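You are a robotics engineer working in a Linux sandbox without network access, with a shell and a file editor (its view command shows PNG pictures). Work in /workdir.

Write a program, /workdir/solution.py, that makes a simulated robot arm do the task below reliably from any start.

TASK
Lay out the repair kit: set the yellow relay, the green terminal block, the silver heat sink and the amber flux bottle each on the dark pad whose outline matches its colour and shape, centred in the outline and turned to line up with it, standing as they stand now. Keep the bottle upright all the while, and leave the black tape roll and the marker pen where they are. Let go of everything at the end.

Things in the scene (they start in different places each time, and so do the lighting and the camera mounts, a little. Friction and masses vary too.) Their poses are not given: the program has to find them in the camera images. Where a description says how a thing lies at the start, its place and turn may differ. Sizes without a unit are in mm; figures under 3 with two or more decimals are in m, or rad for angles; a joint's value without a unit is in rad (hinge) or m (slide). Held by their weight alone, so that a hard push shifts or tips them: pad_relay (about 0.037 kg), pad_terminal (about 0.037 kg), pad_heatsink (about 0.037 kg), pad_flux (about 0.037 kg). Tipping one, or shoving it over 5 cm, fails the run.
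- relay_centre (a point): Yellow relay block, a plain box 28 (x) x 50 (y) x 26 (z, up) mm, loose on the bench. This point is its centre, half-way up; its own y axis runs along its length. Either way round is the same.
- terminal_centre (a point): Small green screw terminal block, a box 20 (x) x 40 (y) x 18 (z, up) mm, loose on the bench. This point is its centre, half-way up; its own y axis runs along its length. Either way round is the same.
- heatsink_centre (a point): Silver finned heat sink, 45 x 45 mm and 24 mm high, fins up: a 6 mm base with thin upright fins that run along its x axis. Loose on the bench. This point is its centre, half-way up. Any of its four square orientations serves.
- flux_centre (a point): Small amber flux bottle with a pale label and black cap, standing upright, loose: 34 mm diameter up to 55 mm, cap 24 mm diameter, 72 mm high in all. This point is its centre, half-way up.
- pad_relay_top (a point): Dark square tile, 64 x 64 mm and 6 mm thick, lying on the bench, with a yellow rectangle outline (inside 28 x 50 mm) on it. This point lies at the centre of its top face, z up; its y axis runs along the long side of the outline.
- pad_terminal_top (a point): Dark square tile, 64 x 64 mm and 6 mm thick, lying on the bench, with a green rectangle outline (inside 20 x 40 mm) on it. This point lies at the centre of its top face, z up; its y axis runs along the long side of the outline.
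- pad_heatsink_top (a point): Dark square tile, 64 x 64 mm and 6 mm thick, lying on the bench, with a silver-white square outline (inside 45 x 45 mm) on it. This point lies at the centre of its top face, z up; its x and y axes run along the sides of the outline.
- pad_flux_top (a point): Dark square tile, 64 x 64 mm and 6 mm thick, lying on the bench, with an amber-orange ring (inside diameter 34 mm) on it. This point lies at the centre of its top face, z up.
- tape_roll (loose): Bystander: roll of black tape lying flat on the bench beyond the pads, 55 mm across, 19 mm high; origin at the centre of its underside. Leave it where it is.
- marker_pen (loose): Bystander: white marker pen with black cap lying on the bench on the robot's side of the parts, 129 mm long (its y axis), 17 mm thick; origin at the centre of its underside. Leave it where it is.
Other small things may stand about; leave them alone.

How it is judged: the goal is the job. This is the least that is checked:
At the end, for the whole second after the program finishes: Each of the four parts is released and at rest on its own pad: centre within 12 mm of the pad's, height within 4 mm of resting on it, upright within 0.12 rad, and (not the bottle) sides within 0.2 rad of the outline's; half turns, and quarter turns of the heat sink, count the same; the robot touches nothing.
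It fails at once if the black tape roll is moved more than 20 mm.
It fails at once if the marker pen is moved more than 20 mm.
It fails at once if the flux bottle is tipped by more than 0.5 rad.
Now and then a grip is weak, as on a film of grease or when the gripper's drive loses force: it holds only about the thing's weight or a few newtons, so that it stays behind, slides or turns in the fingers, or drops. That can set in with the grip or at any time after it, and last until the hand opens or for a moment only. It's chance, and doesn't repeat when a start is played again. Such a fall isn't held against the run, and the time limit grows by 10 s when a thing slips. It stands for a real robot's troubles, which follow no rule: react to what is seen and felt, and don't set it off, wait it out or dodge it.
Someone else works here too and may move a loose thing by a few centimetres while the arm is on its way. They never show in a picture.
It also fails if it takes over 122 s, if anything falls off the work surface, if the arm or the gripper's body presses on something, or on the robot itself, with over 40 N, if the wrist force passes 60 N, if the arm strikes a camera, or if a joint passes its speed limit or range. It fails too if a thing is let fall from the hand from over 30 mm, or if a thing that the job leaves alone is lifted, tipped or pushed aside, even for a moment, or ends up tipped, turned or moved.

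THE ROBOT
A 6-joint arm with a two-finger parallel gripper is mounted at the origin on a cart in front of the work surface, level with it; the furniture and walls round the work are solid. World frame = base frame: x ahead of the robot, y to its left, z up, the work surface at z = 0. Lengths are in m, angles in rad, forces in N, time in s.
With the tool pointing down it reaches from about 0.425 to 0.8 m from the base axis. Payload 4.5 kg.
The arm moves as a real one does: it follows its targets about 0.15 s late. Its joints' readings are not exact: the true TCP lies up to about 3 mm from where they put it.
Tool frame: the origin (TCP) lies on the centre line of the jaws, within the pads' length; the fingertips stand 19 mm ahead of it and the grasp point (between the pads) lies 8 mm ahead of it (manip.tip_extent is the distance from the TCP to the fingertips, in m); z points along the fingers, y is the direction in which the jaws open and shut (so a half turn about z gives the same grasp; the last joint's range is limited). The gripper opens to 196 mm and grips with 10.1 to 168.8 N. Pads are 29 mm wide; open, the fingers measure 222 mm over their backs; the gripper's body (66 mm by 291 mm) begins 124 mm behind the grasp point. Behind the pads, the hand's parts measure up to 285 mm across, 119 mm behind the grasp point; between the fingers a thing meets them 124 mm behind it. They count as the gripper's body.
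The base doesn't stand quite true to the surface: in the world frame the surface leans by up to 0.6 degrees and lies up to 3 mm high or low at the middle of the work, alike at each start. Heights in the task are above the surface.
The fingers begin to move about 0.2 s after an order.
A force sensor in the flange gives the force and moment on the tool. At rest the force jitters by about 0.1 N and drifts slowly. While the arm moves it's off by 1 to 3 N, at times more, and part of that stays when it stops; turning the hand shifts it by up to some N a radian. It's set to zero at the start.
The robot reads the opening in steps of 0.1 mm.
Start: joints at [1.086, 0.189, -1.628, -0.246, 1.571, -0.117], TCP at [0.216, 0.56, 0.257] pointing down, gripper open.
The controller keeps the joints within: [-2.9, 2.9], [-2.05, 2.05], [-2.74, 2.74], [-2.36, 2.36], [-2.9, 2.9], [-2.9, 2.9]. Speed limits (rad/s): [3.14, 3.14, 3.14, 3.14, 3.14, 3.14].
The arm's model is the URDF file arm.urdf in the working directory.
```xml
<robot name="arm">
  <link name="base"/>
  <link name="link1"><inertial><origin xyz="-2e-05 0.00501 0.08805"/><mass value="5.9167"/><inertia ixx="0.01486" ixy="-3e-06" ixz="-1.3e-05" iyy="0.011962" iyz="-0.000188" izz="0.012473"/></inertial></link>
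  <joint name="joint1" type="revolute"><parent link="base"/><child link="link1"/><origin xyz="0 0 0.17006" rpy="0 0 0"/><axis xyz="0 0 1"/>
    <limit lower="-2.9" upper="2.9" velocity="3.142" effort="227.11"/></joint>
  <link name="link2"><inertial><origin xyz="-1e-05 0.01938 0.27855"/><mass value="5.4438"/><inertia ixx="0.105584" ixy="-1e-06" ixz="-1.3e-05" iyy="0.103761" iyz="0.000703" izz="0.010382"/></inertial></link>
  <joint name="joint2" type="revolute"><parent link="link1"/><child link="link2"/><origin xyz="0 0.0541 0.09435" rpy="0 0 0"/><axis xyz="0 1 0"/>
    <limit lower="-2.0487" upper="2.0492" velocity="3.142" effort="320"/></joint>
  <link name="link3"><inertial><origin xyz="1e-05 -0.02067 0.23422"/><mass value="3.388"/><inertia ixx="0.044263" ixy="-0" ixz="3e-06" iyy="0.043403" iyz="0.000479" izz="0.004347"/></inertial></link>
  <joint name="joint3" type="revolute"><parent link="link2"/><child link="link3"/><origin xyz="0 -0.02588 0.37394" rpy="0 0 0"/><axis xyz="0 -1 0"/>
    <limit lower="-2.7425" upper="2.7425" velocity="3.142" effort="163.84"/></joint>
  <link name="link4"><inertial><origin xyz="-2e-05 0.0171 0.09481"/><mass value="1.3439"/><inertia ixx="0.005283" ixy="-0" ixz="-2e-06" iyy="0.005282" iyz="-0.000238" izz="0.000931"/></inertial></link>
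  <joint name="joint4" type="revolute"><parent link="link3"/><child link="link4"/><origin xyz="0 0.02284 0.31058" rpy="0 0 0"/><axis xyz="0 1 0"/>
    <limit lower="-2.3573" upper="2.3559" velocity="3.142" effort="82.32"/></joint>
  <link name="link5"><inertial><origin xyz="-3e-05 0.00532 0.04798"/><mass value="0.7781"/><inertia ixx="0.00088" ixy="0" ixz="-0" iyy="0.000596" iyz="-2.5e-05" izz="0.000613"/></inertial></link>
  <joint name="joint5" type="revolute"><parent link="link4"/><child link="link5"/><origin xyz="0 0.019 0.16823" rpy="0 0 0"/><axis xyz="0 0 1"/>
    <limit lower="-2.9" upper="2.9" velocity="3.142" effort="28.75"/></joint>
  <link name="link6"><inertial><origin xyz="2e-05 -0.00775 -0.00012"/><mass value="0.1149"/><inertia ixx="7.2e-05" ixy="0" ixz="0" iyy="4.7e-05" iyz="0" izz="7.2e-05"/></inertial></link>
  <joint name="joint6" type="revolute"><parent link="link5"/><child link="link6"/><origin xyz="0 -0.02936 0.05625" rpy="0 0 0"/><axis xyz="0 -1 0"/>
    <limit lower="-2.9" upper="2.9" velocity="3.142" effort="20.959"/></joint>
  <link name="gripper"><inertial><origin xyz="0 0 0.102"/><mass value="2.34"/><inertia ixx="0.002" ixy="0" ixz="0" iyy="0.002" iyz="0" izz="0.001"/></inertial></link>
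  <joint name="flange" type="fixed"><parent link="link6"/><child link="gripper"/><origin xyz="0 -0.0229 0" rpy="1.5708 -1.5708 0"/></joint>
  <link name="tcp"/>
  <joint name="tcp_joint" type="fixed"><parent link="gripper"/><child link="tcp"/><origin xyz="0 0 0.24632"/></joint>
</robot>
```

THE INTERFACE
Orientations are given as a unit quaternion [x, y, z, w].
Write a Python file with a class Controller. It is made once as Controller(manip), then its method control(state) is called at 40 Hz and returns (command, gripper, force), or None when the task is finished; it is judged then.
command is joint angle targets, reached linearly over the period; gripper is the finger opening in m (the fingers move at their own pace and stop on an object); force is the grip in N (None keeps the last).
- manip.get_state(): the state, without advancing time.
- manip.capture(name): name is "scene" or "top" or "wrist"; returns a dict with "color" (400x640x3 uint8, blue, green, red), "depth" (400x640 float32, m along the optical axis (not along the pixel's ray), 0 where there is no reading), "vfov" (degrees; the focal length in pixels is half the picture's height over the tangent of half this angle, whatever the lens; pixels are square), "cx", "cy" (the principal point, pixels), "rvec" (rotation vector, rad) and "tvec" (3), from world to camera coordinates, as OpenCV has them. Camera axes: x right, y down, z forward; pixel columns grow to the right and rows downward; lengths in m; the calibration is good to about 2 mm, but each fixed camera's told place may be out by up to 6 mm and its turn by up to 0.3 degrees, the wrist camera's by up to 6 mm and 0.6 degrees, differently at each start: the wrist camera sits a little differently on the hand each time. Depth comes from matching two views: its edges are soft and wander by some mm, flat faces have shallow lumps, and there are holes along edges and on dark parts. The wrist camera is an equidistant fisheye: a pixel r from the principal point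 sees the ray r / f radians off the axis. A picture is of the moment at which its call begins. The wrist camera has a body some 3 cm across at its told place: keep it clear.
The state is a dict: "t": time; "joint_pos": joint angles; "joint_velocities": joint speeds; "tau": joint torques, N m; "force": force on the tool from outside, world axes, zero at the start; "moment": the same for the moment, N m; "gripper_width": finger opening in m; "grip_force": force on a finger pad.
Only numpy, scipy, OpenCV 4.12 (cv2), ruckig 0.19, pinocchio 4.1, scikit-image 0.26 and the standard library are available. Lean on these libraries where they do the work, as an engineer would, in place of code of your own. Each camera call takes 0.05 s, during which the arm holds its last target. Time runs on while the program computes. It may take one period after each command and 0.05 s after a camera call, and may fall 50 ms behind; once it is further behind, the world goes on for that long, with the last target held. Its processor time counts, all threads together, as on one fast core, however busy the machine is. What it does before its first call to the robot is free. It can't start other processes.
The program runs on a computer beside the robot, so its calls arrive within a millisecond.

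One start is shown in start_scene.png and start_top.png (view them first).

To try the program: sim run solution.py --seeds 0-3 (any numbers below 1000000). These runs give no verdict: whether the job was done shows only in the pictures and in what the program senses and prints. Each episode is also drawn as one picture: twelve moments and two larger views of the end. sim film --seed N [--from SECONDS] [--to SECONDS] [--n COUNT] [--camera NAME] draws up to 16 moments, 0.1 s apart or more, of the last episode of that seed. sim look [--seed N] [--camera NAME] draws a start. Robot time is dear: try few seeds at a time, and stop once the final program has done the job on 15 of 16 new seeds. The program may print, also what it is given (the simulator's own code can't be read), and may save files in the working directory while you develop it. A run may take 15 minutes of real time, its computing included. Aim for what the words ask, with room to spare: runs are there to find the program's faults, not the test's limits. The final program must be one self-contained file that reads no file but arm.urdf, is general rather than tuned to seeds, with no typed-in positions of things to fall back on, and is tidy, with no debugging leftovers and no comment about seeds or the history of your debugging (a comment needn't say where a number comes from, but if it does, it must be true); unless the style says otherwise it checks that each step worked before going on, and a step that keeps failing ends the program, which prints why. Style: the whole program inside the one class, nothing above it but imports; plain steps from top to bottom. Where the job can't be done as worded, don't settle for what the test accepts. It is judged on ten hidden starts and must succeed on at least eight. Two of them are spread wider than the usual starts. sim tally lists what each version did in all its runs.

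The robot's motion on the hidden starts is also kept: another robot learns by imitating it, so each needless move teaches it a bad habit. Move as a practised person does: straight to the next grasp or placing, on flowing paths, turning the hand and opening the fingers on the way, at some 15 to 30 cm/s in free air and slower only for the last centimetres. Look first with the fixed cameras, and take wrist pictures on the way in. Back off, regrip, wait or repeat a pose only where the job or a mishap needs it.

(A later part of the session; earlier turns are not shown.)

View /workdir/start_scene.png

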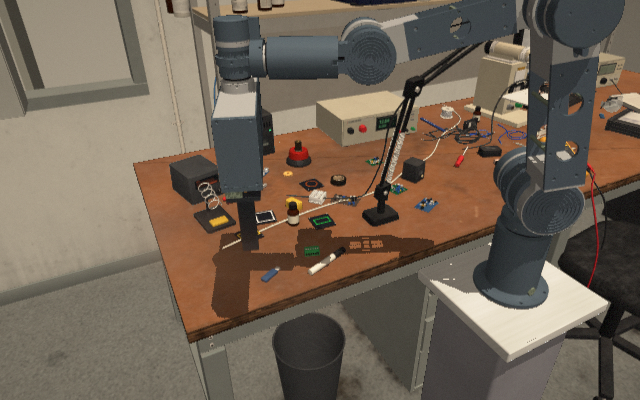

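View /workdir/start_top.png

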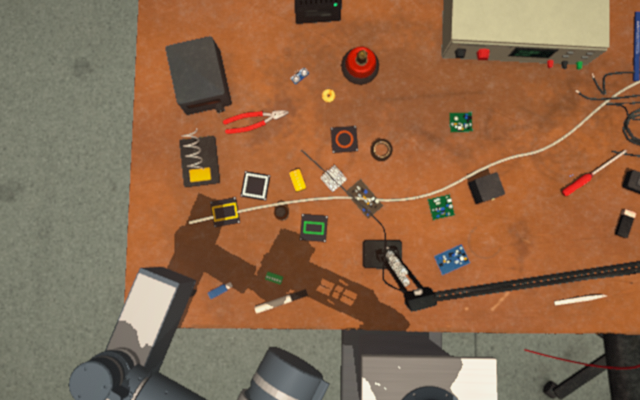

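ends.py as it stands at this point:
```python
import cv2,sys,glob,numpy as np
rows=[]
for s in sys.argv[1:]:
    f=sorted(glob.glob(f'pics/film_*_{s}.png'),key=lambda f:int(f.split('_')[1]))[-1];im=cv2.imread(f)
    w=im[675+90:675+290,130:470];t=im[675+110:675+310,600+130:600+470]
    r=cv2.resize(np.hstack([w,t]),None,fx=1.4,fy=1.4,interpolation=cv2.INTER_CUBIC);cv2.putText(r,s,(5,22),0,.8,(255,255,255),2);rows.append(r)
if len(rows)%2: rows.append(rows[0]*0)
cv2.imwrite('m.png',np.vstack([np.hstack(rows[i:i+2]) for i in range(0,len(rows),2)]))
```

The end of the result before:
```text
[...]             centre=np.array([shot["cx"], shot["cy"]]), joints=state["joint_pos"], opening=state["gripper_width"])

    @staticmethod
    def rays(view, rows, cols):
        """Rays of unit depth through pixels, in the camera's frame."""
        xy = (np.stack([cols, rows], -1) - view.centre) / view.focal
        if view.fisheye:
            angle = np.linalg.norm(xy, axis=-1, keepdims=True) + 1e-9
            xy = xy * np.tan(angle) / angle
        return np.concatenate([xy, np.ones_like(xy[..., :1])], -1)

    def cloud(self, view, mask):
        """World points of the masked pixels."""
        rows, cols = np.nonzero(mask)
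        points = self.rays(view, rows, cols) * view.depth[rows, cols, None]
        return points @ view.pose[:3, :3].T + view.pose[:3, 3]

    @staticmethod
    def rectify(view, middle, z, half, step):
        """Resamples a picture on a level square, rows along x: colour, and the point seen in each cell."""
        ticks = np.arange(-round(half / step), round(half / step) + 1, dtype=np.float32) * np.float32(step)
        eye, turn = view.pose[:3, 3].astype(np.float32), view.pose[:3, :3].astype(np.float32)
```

```bash
cd /workdir && md5sum solution.py && sim run solution.py --seeds 300-303 2>&1 | grep -v drawn; python3 ends.py 300 301 302 303
```

View /workdir/m.png

```text
f924922bf8a5fcbdb30c96fb81552211  solution.py
seed 300: ran (21.87 s, 0.87 s of it while the program computed)
  peaks (forces smoothed over 0.04 s; joint_speed as a share of its limit): {'wrist_N': 9.61, 'joint_speed': 0.52}; upsets: ['relay was moved 15 mm at 1.7 s']
  printed:
    The relay is not where it was expected: looking again.
    The relay is on its pad, 1.0 mm and 0.01 rad off.
    The terminal is on its pad, 1.2 mm and 0.00 rad off.
    The heat sink is on its pad, 1.0 mm and 0.02 rad off.
    The bottle is on its pad, 0.1 mm and 0.00 rad off.
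seed 301: ran (20.21 s, 1.13 s of it while the program computed)
  peaks (forces smoothed over 0.04 s; joint_speed as a share of its limit): {'wrist_N': 5.11, 'joint_speed': 0.51}; upsets: ['relay was moved 23 mm at 1.4 s']
  printed:
    The relay is on its pad, 1.4 mm and 0.01 rad off.
    The terminal is on its pad, 1.2 mm and 0.01 rad off.
    The heat sink is on its pad, 0.2 mm and 0.00 rad off.
    The bottle is on its pad, 0.8 mm and 0.00 rad off.
seed 302: ran (21.05 s, 0.68 s of it while the program computed)
  peaks (forces smoothed over 0.04 s; joint_speed as a share of its limit): {'wrist_N': 9.64, 'joint_speed': 0.5}; upsets: ['relay was moved 35 mm at 3.9 s']
  printed:
    The relay is on its pad, 2.4 mm and 0.04 rad off.
    The terminal is on its pad, 1.8 mm and 0.00 rad off.
    The heat sink is on its pad, 1.8 mm and 0.03 rad off.
    The bottle is on its pad, 0.5 mm and 0.00 rad off.
seed 303: ran (24.25 s, 0.57 s of it while the program computed)
  peaks (forces smoothed over 0.04 s; joint_speed as a share of its limit): {'wrist_N': 9.31, 'joint_speed': 0.49}
  printed:
    The relay is on its pad, 1.3 mm and 0.02 rad off.
    The terminal is on its pad, 0.6 mm and 0.01 rad off.
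    The heat sink is on its pad, 0.5 mm and 0.02 rad off.
    The bottle is on its pad, 0.7 mm and 0.00 rad off.
4 run
```

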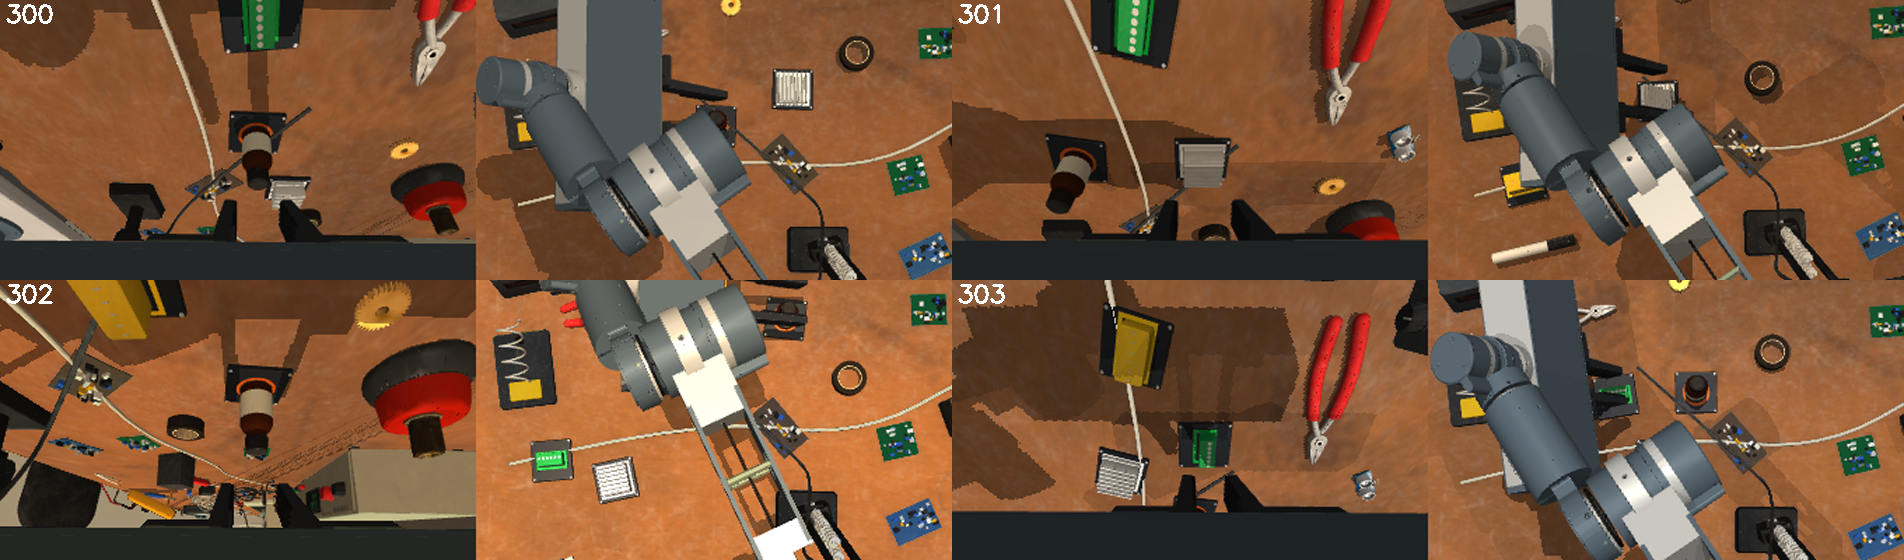

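```bash
cd /workdir && sim run solution.py --seeds 304-307 2>&1 | grep -v drawn; python3 ends.py 304 305 306 307
```

View /workdir/m.png

```text
seed 304: ran (23.72 s, 0.82 s of it while the program computed)
  peaks (forces smoothed over 0.04 s; joint_speed as a share of its limit): {'wrist_N': 4.08, 'joint_speed': 0.7}
  printed:
    The grip on the heat sink is weak.
    Putting the heat sink back.
    The relay is on its pad, 0.4 mm and 0.01 rad off.
    The terminal is on its pad, 1.1 mm and 0.01 rad off.
    The heat sink is on its pad, 5.2 mm and 0.00 rad off.
    The bottle is on its pad, 1.2 mm and 0.00 rad off.
seed 305: ran (24.1 s, 0.68 s of it while the program computed)
  peaks (forces smoothed over 0.04 s; joint_speed as a share of its limit): {'wrist_N': 9.98, 'joint_speed': 0.6}; upsets: ['relay was moved 32 mm at 1.2 s']
  printed:
    The relay is on its pad, 0.4 mm and 0.01 rad off.
    The terminal is on its pad, 0.7 mm and 0.07 rad off.
    The heat sink is on its pad, 2.5 mm and 0.00 rad off.
    The bottle is on its pad, 1.8 mm and 0.00 rad off.
seed 306: ran (21.96 s, 0.76 s of it while the program computed)
  peaks (forces smoothed over 0.04 s; joint_speed as a share of its limit): {'wrist_N': 8.76, 'joint_speed': 0.7}; upsets: ['relay was moved 31 mm at 1.2 s']
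  printed:
    The relay is not where it was expected: looking again.
    The relay is on its pad, 2.1 mm and 0.00 rad off.
    The terminal is on its pad, 0.4 mm and 0.00 rad off.
    The heat sink is on its pad, 1.3 mm and 0.04 rad off.
    The bottle is on its pad, 1.7 mm and 0.00 rad off.
seed 307: ran (24.85 s, 0.72 s of it while the program computed)
  peaks (forces smoothed over 0.04 s; joint_speed as a share of its limit): {'wrist_N': 13.94, 'joint_speed': 0.49}
  printed:
    The relay is on its pad, 0.5 mm and 0.02 rad off.
    The terminal is on its pad, 0.3 mm and 0.01 rad off.
    The heat sink is on its pad, 1.1 mm and 0.01 rad off.
    The bottle is on its pad, 1.2 mm and 0.00 rad off.
4 run
```

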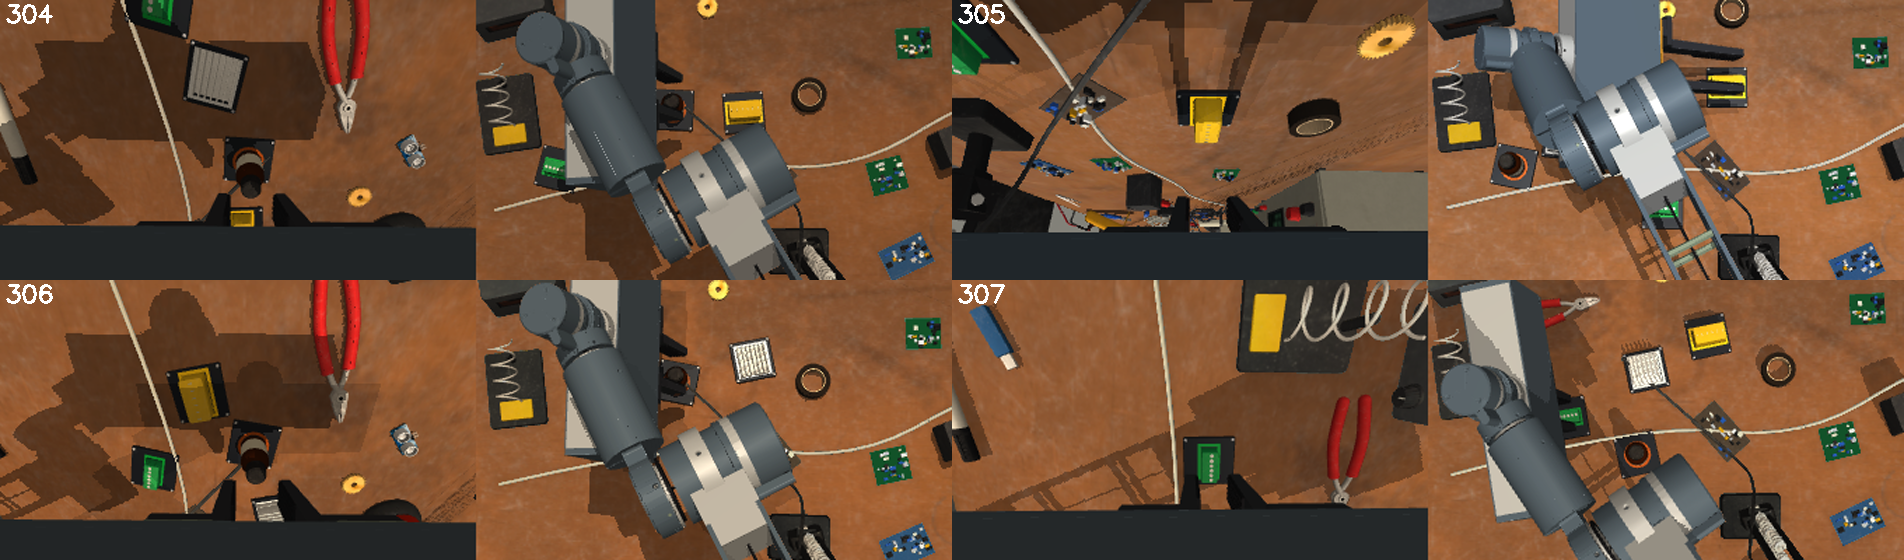

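```bash
cd /workdir && sim run solution.py --seeds 308-311 2>&1 | grep -v drawn; python3 ends.py 308 309 310 311
```

View /workdir/m.png

```text
seed 308: ran (20.32 s, 0.62 s of it while the program computed)
  peaks (forces smoothed over 0.04 s; joint_speed as a share of its limit): {'wrist_N': 4.72, 'joint_speed': 0.53}; upsets: ['relay was moved 21 mm at 1.4 s']
  printed:
    The relay is on its pad, 1.4 mm and 0.01 rad off.
    The terminal is on its pad, 1.3 mm and 0.01 rad off.
    The heat sink is on its pad, 0.2 mm and 0.02 rad off.
    The bottle is on its pad, 2.0 mm and 0.00 rad off.
seed 309: ran (23.1 s, 0.6 s of it while the program computed)
  peaks (forces smoothed over 0.04 s; joint_speed as a share of its limit): {'wrist_N': 8.13, 'joint_speed': 0.62}
  printed:
    The relay is on its pad, 0.2 mm and 0.00 rad off.
    The terminal is on its pad, 0.7 mm and 0.02 rad off.
    The heat sink is on its pad, 0.8 mm and 0.01 rad off.
    The bottle is on its pad, 2.7 mm and 0.00 rad off.
seed 310: ran (26.48 s, 0.56 s of it while the program computed)
  peaks (forces smoothed over 0.04 s; joint_speed as a share of its limit): {'wrist_N': 13.71, 'joint_speed': 0.55}
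  printed:
    The grip on the relay is weak.
    Putting the relay back.
    The relay has slipped out of the hand.
    The relay is on its pad, 2.0 mm and 0.02 rad off.
    The terminal is on its pad, 0.5 mm and 0.02 rad off.
    The heat sink is on its pad, 0.6 mm and 0.05 rad off.
    The bottle is on its pad, 1.6 mm and 0.00 rad off.
seed 311: ran (21.68 s, 0.71 s of it while the program computed)
  peaks (forces smoothed over 0.04 s; joint_speed as a share of its limit): {'wrist_N': 8.64, 'joint_speed': 0.52}
  printed:
    The relay is on its pad, 1.9 mm and 0.01 rad off.
    The terminal is on its pad, 0.5 mm and 0.00 rad off.
    The heat sink is on its pad, 1.5 mm and 0.04 rad off.
    The bottle is on its pad, 0.8 mm and 0.00 rad off.
4 run
```

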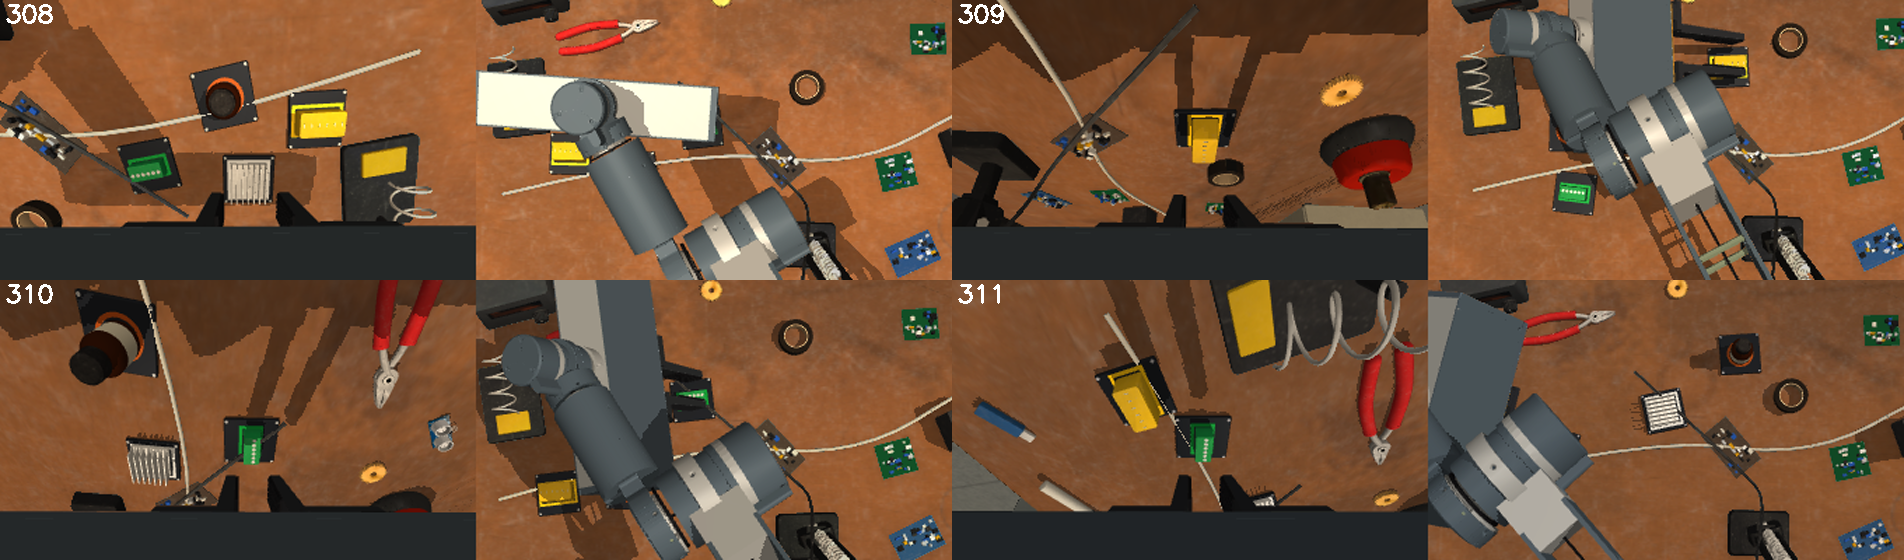

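```bash
cd /workdir && sim run solution.py --seeds 312-315 2>&1 | grep -v drawn; python3 ends.py 312 313 314 315; md5sum solution.py; sim tally
```

View /workdir/m.png

```text
seed 312: ran (25.96 s, 0.51 s of it while the program computed)
  peaks (forces smoothed over 0.04 s; joint_speed as a share of its limit): {'wrist_N': 5.92, 'joint_speed': 0.7}; upsets: ['relay was moved 31 mm at 6.1 s']
  printed:
    The grip on the bottle is weak.
    Putting the bottle back.
    The heat sink has slipped out of the hand.
    The relay is on its pad, 2.5 mm and 0.01 rad off.
    The terminal is on its pad, 0.6 mm and 0.02 rad off.
    The heat sink is on its pad, 0.3 mm and 0.02 rad off.
    The bottle is on its pad, 0.9 mm and 0.00 rad off.
seed 313: ran (27.74 s, 1.07 s of it while the program computed)
  peaks (forces smoothed over 0.04 s; joint_speed as a share of its limit): {'wrist_N': 27.54, 'joint_speed': 0.58}; upsets: ['relay was moved 16 mm at 1.4 s']
  printed:
    The relay is not where it was expected: looking again.
    The grip on the bottle is weak.
    Putting the bottle back.
    The relay is on its pad, 0.5 mm and 0.01 rad off.
    The terminal is on its pad, 0.3 mm and 0.01 rad off.
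    The heat sink is on its pad, 0.9 mm and 0.02 rad off.
    The bottle is on its pad, 1.7 mm and 0.00 rad off.
seed 314: ran (19.74 s, 0.47 s of it while the program computed)
  peaks (forces smoothed over 0.04 s; joint_speed as a share of its limit): {'wrist_N': 8.11, 'joint_speed': 0.69}; upsets: ['relay was moved 18 mm at 1.7 s']
  printed:
    The relay is on its pad, 1.3 mm and 0.02 rad off.
    The terminal is on its pad, 0.2 mm and 0.00 rad off.
    The heat sink is on its pad, 0.6 mm and 0.00 rad off.
    The bottle is on its pad, 1.0 mm and 0.00 rad off.
seed 315: ran (24.81 s, 1.68 s of it while the program computed)
  peaks (forces smoothed over 0.04 s; joint_speed as a share of its limit): {'wrist_N': 28.53, 'joint_speed': 0.54}
  printed:
    The relay is on its pad, 0.4 mm and 0.04 rad off.
    The terminal is on its pad, 1.3 mm and 0.01 rad off.
    The heat sink is on its pad, 0.6 mm and 0.02 rad off.
    The bottle is on its pad, 0.6 mm and 0.00 rad off.
4 run
f924922bf8a5fcbdb30c96fb81552211  solution.py
versions 1-4: 34 runs
version 5, dev3.py: 1 runs, on seeds 0; peak wrist force 59 N, highest fall 0 mm, largest shift of a thing to be left alone 0 mm
version 6, dev.py: 4 runs, on seeds 0-3; peak wrist force 4 N, highest fall 0 mm, largest shift of a thing to be left alone 0 mm
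version 7, dev.py: 1 runs, on seeds 0; peak wrist force 8 N, highest fall 0 mm, largest shift of a thing to be left alone 0 mm
version 8, dev.py: 4 runs, on seeds 1-4; peak wrist force 15 N, highest fall 0 mm, largest shift of a thing to be left alone 0 mm
version 9, dev.py: 6 runs, on seeds 4-9; peak wrist force 11 N, highest fall 14 mm, largest shift of a thing to be left alone 0 mm
version 10, dev.py: 4 runs, on seeds 5,9-11; peak wrist force 12 N, highest fall 8 mm, largest shift of a thing to be left alone 0 mm
version 11, solution.py: 12 runs, on seeds 100-111; peak wrist force 19 N, highest fall 0 mm, largest shift of a thing to be left alone 0 mm
version 12, dev.py: 1 runs, on seeds 108; peak wrist force 8 N, highest fall 0 mm, largest shift of a thing to be left alone 0 mm
version 13, dev_home.py: 2 runs, on seeds 106,108; peak wrist force 18 N, highest fall 0 mm, largest shift of a thing to be left alone 0 mm
version 14, solution.py: 4 runs, on seeds 200-203; peak wrist force 8 N, highest fall 0 mm, largest shift of a thing to be left alone 0 mm
version 15, dev.py: 1 runs, on seeds 203; peak wrist force 8 N, highest fall 0 mm, largest shift of a thing to be left alone 0 mm
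version 16, solution.py as it stands: 16 runs, on seeds 300-315; peak wrist force 28 N, highest fall 8 mm, largest shift of a thing to be left alone 0 mm
```

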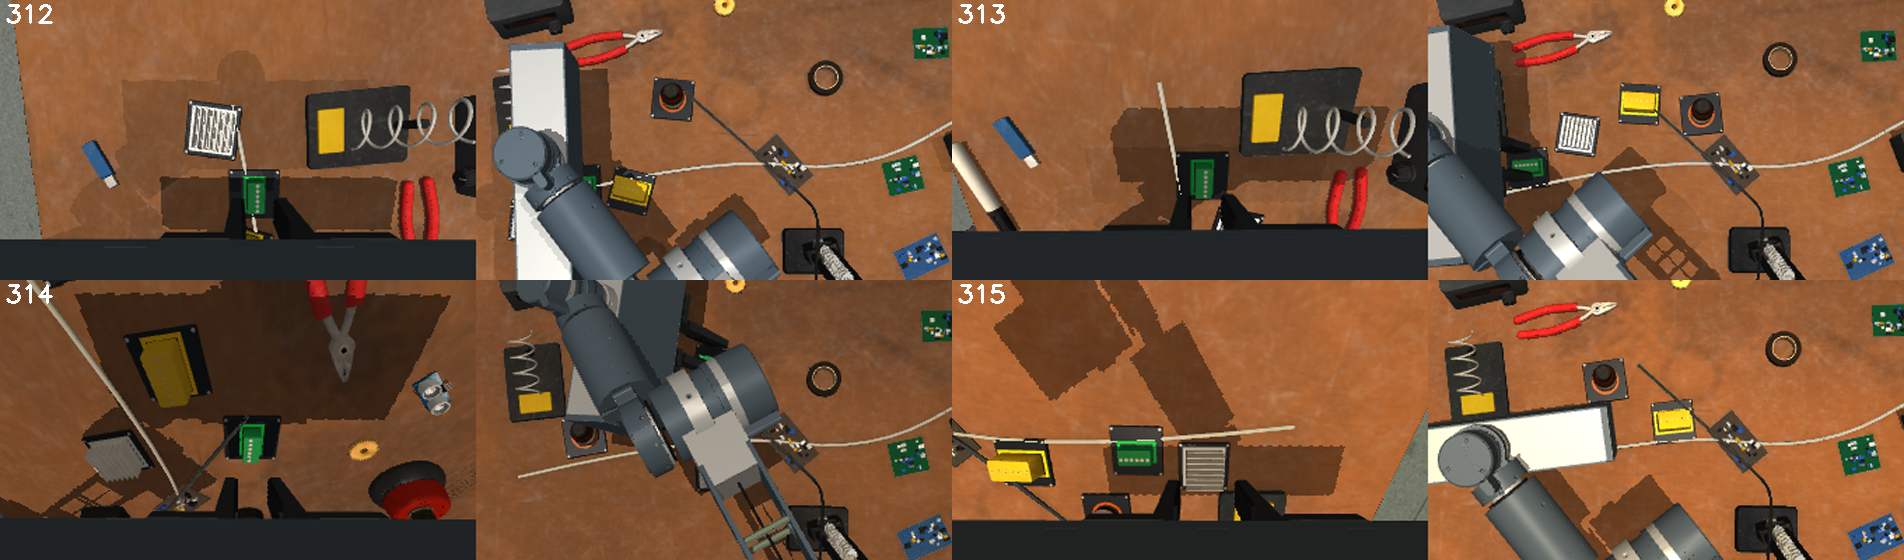

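```bash
cd /workdir && md5sum solution.py; ls pics | grep -E '_(313|315)\.png'; python3 - <<'E'
import cv2,glob,numpy as np
ims=[cv2.imread(sorted(glob.glob(f'pics/film_*_{s}.png'))[-1])[:675] for s in (313,315)]
cv2.imwrite('m.png',np.vstack(ims))
E
```

View /workdir/m.png

```text
f924922bf8a5fcbdb30c96fb81552211  solution.py
film_90_313.png
film_90_315.png
```

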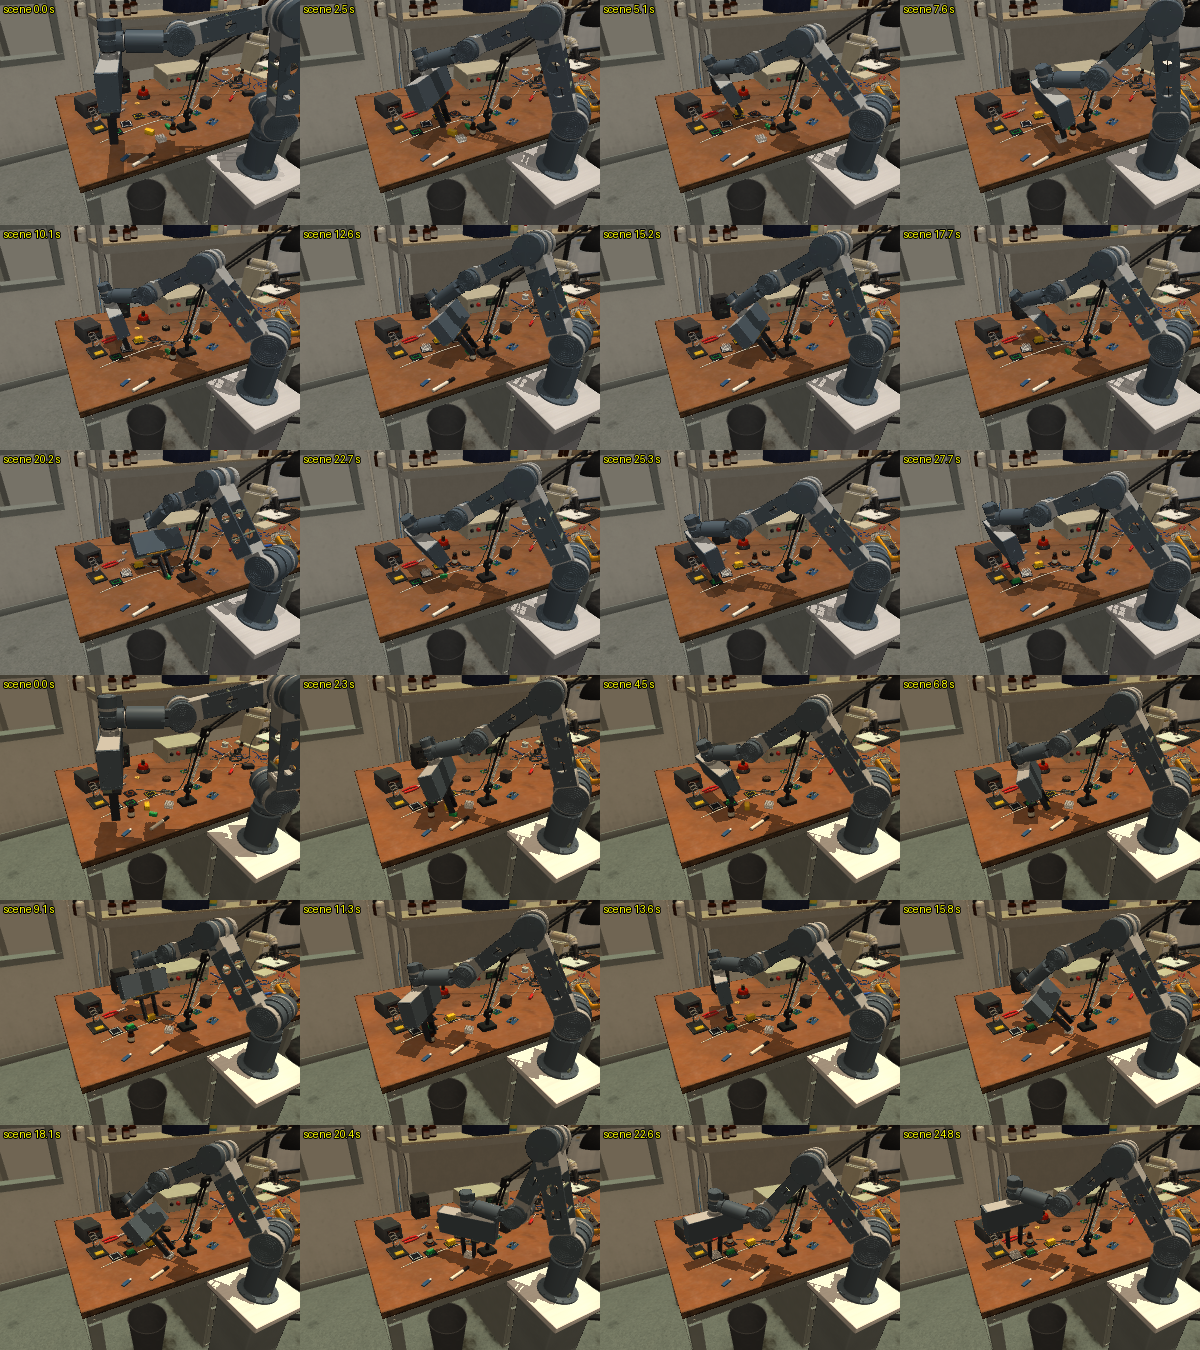

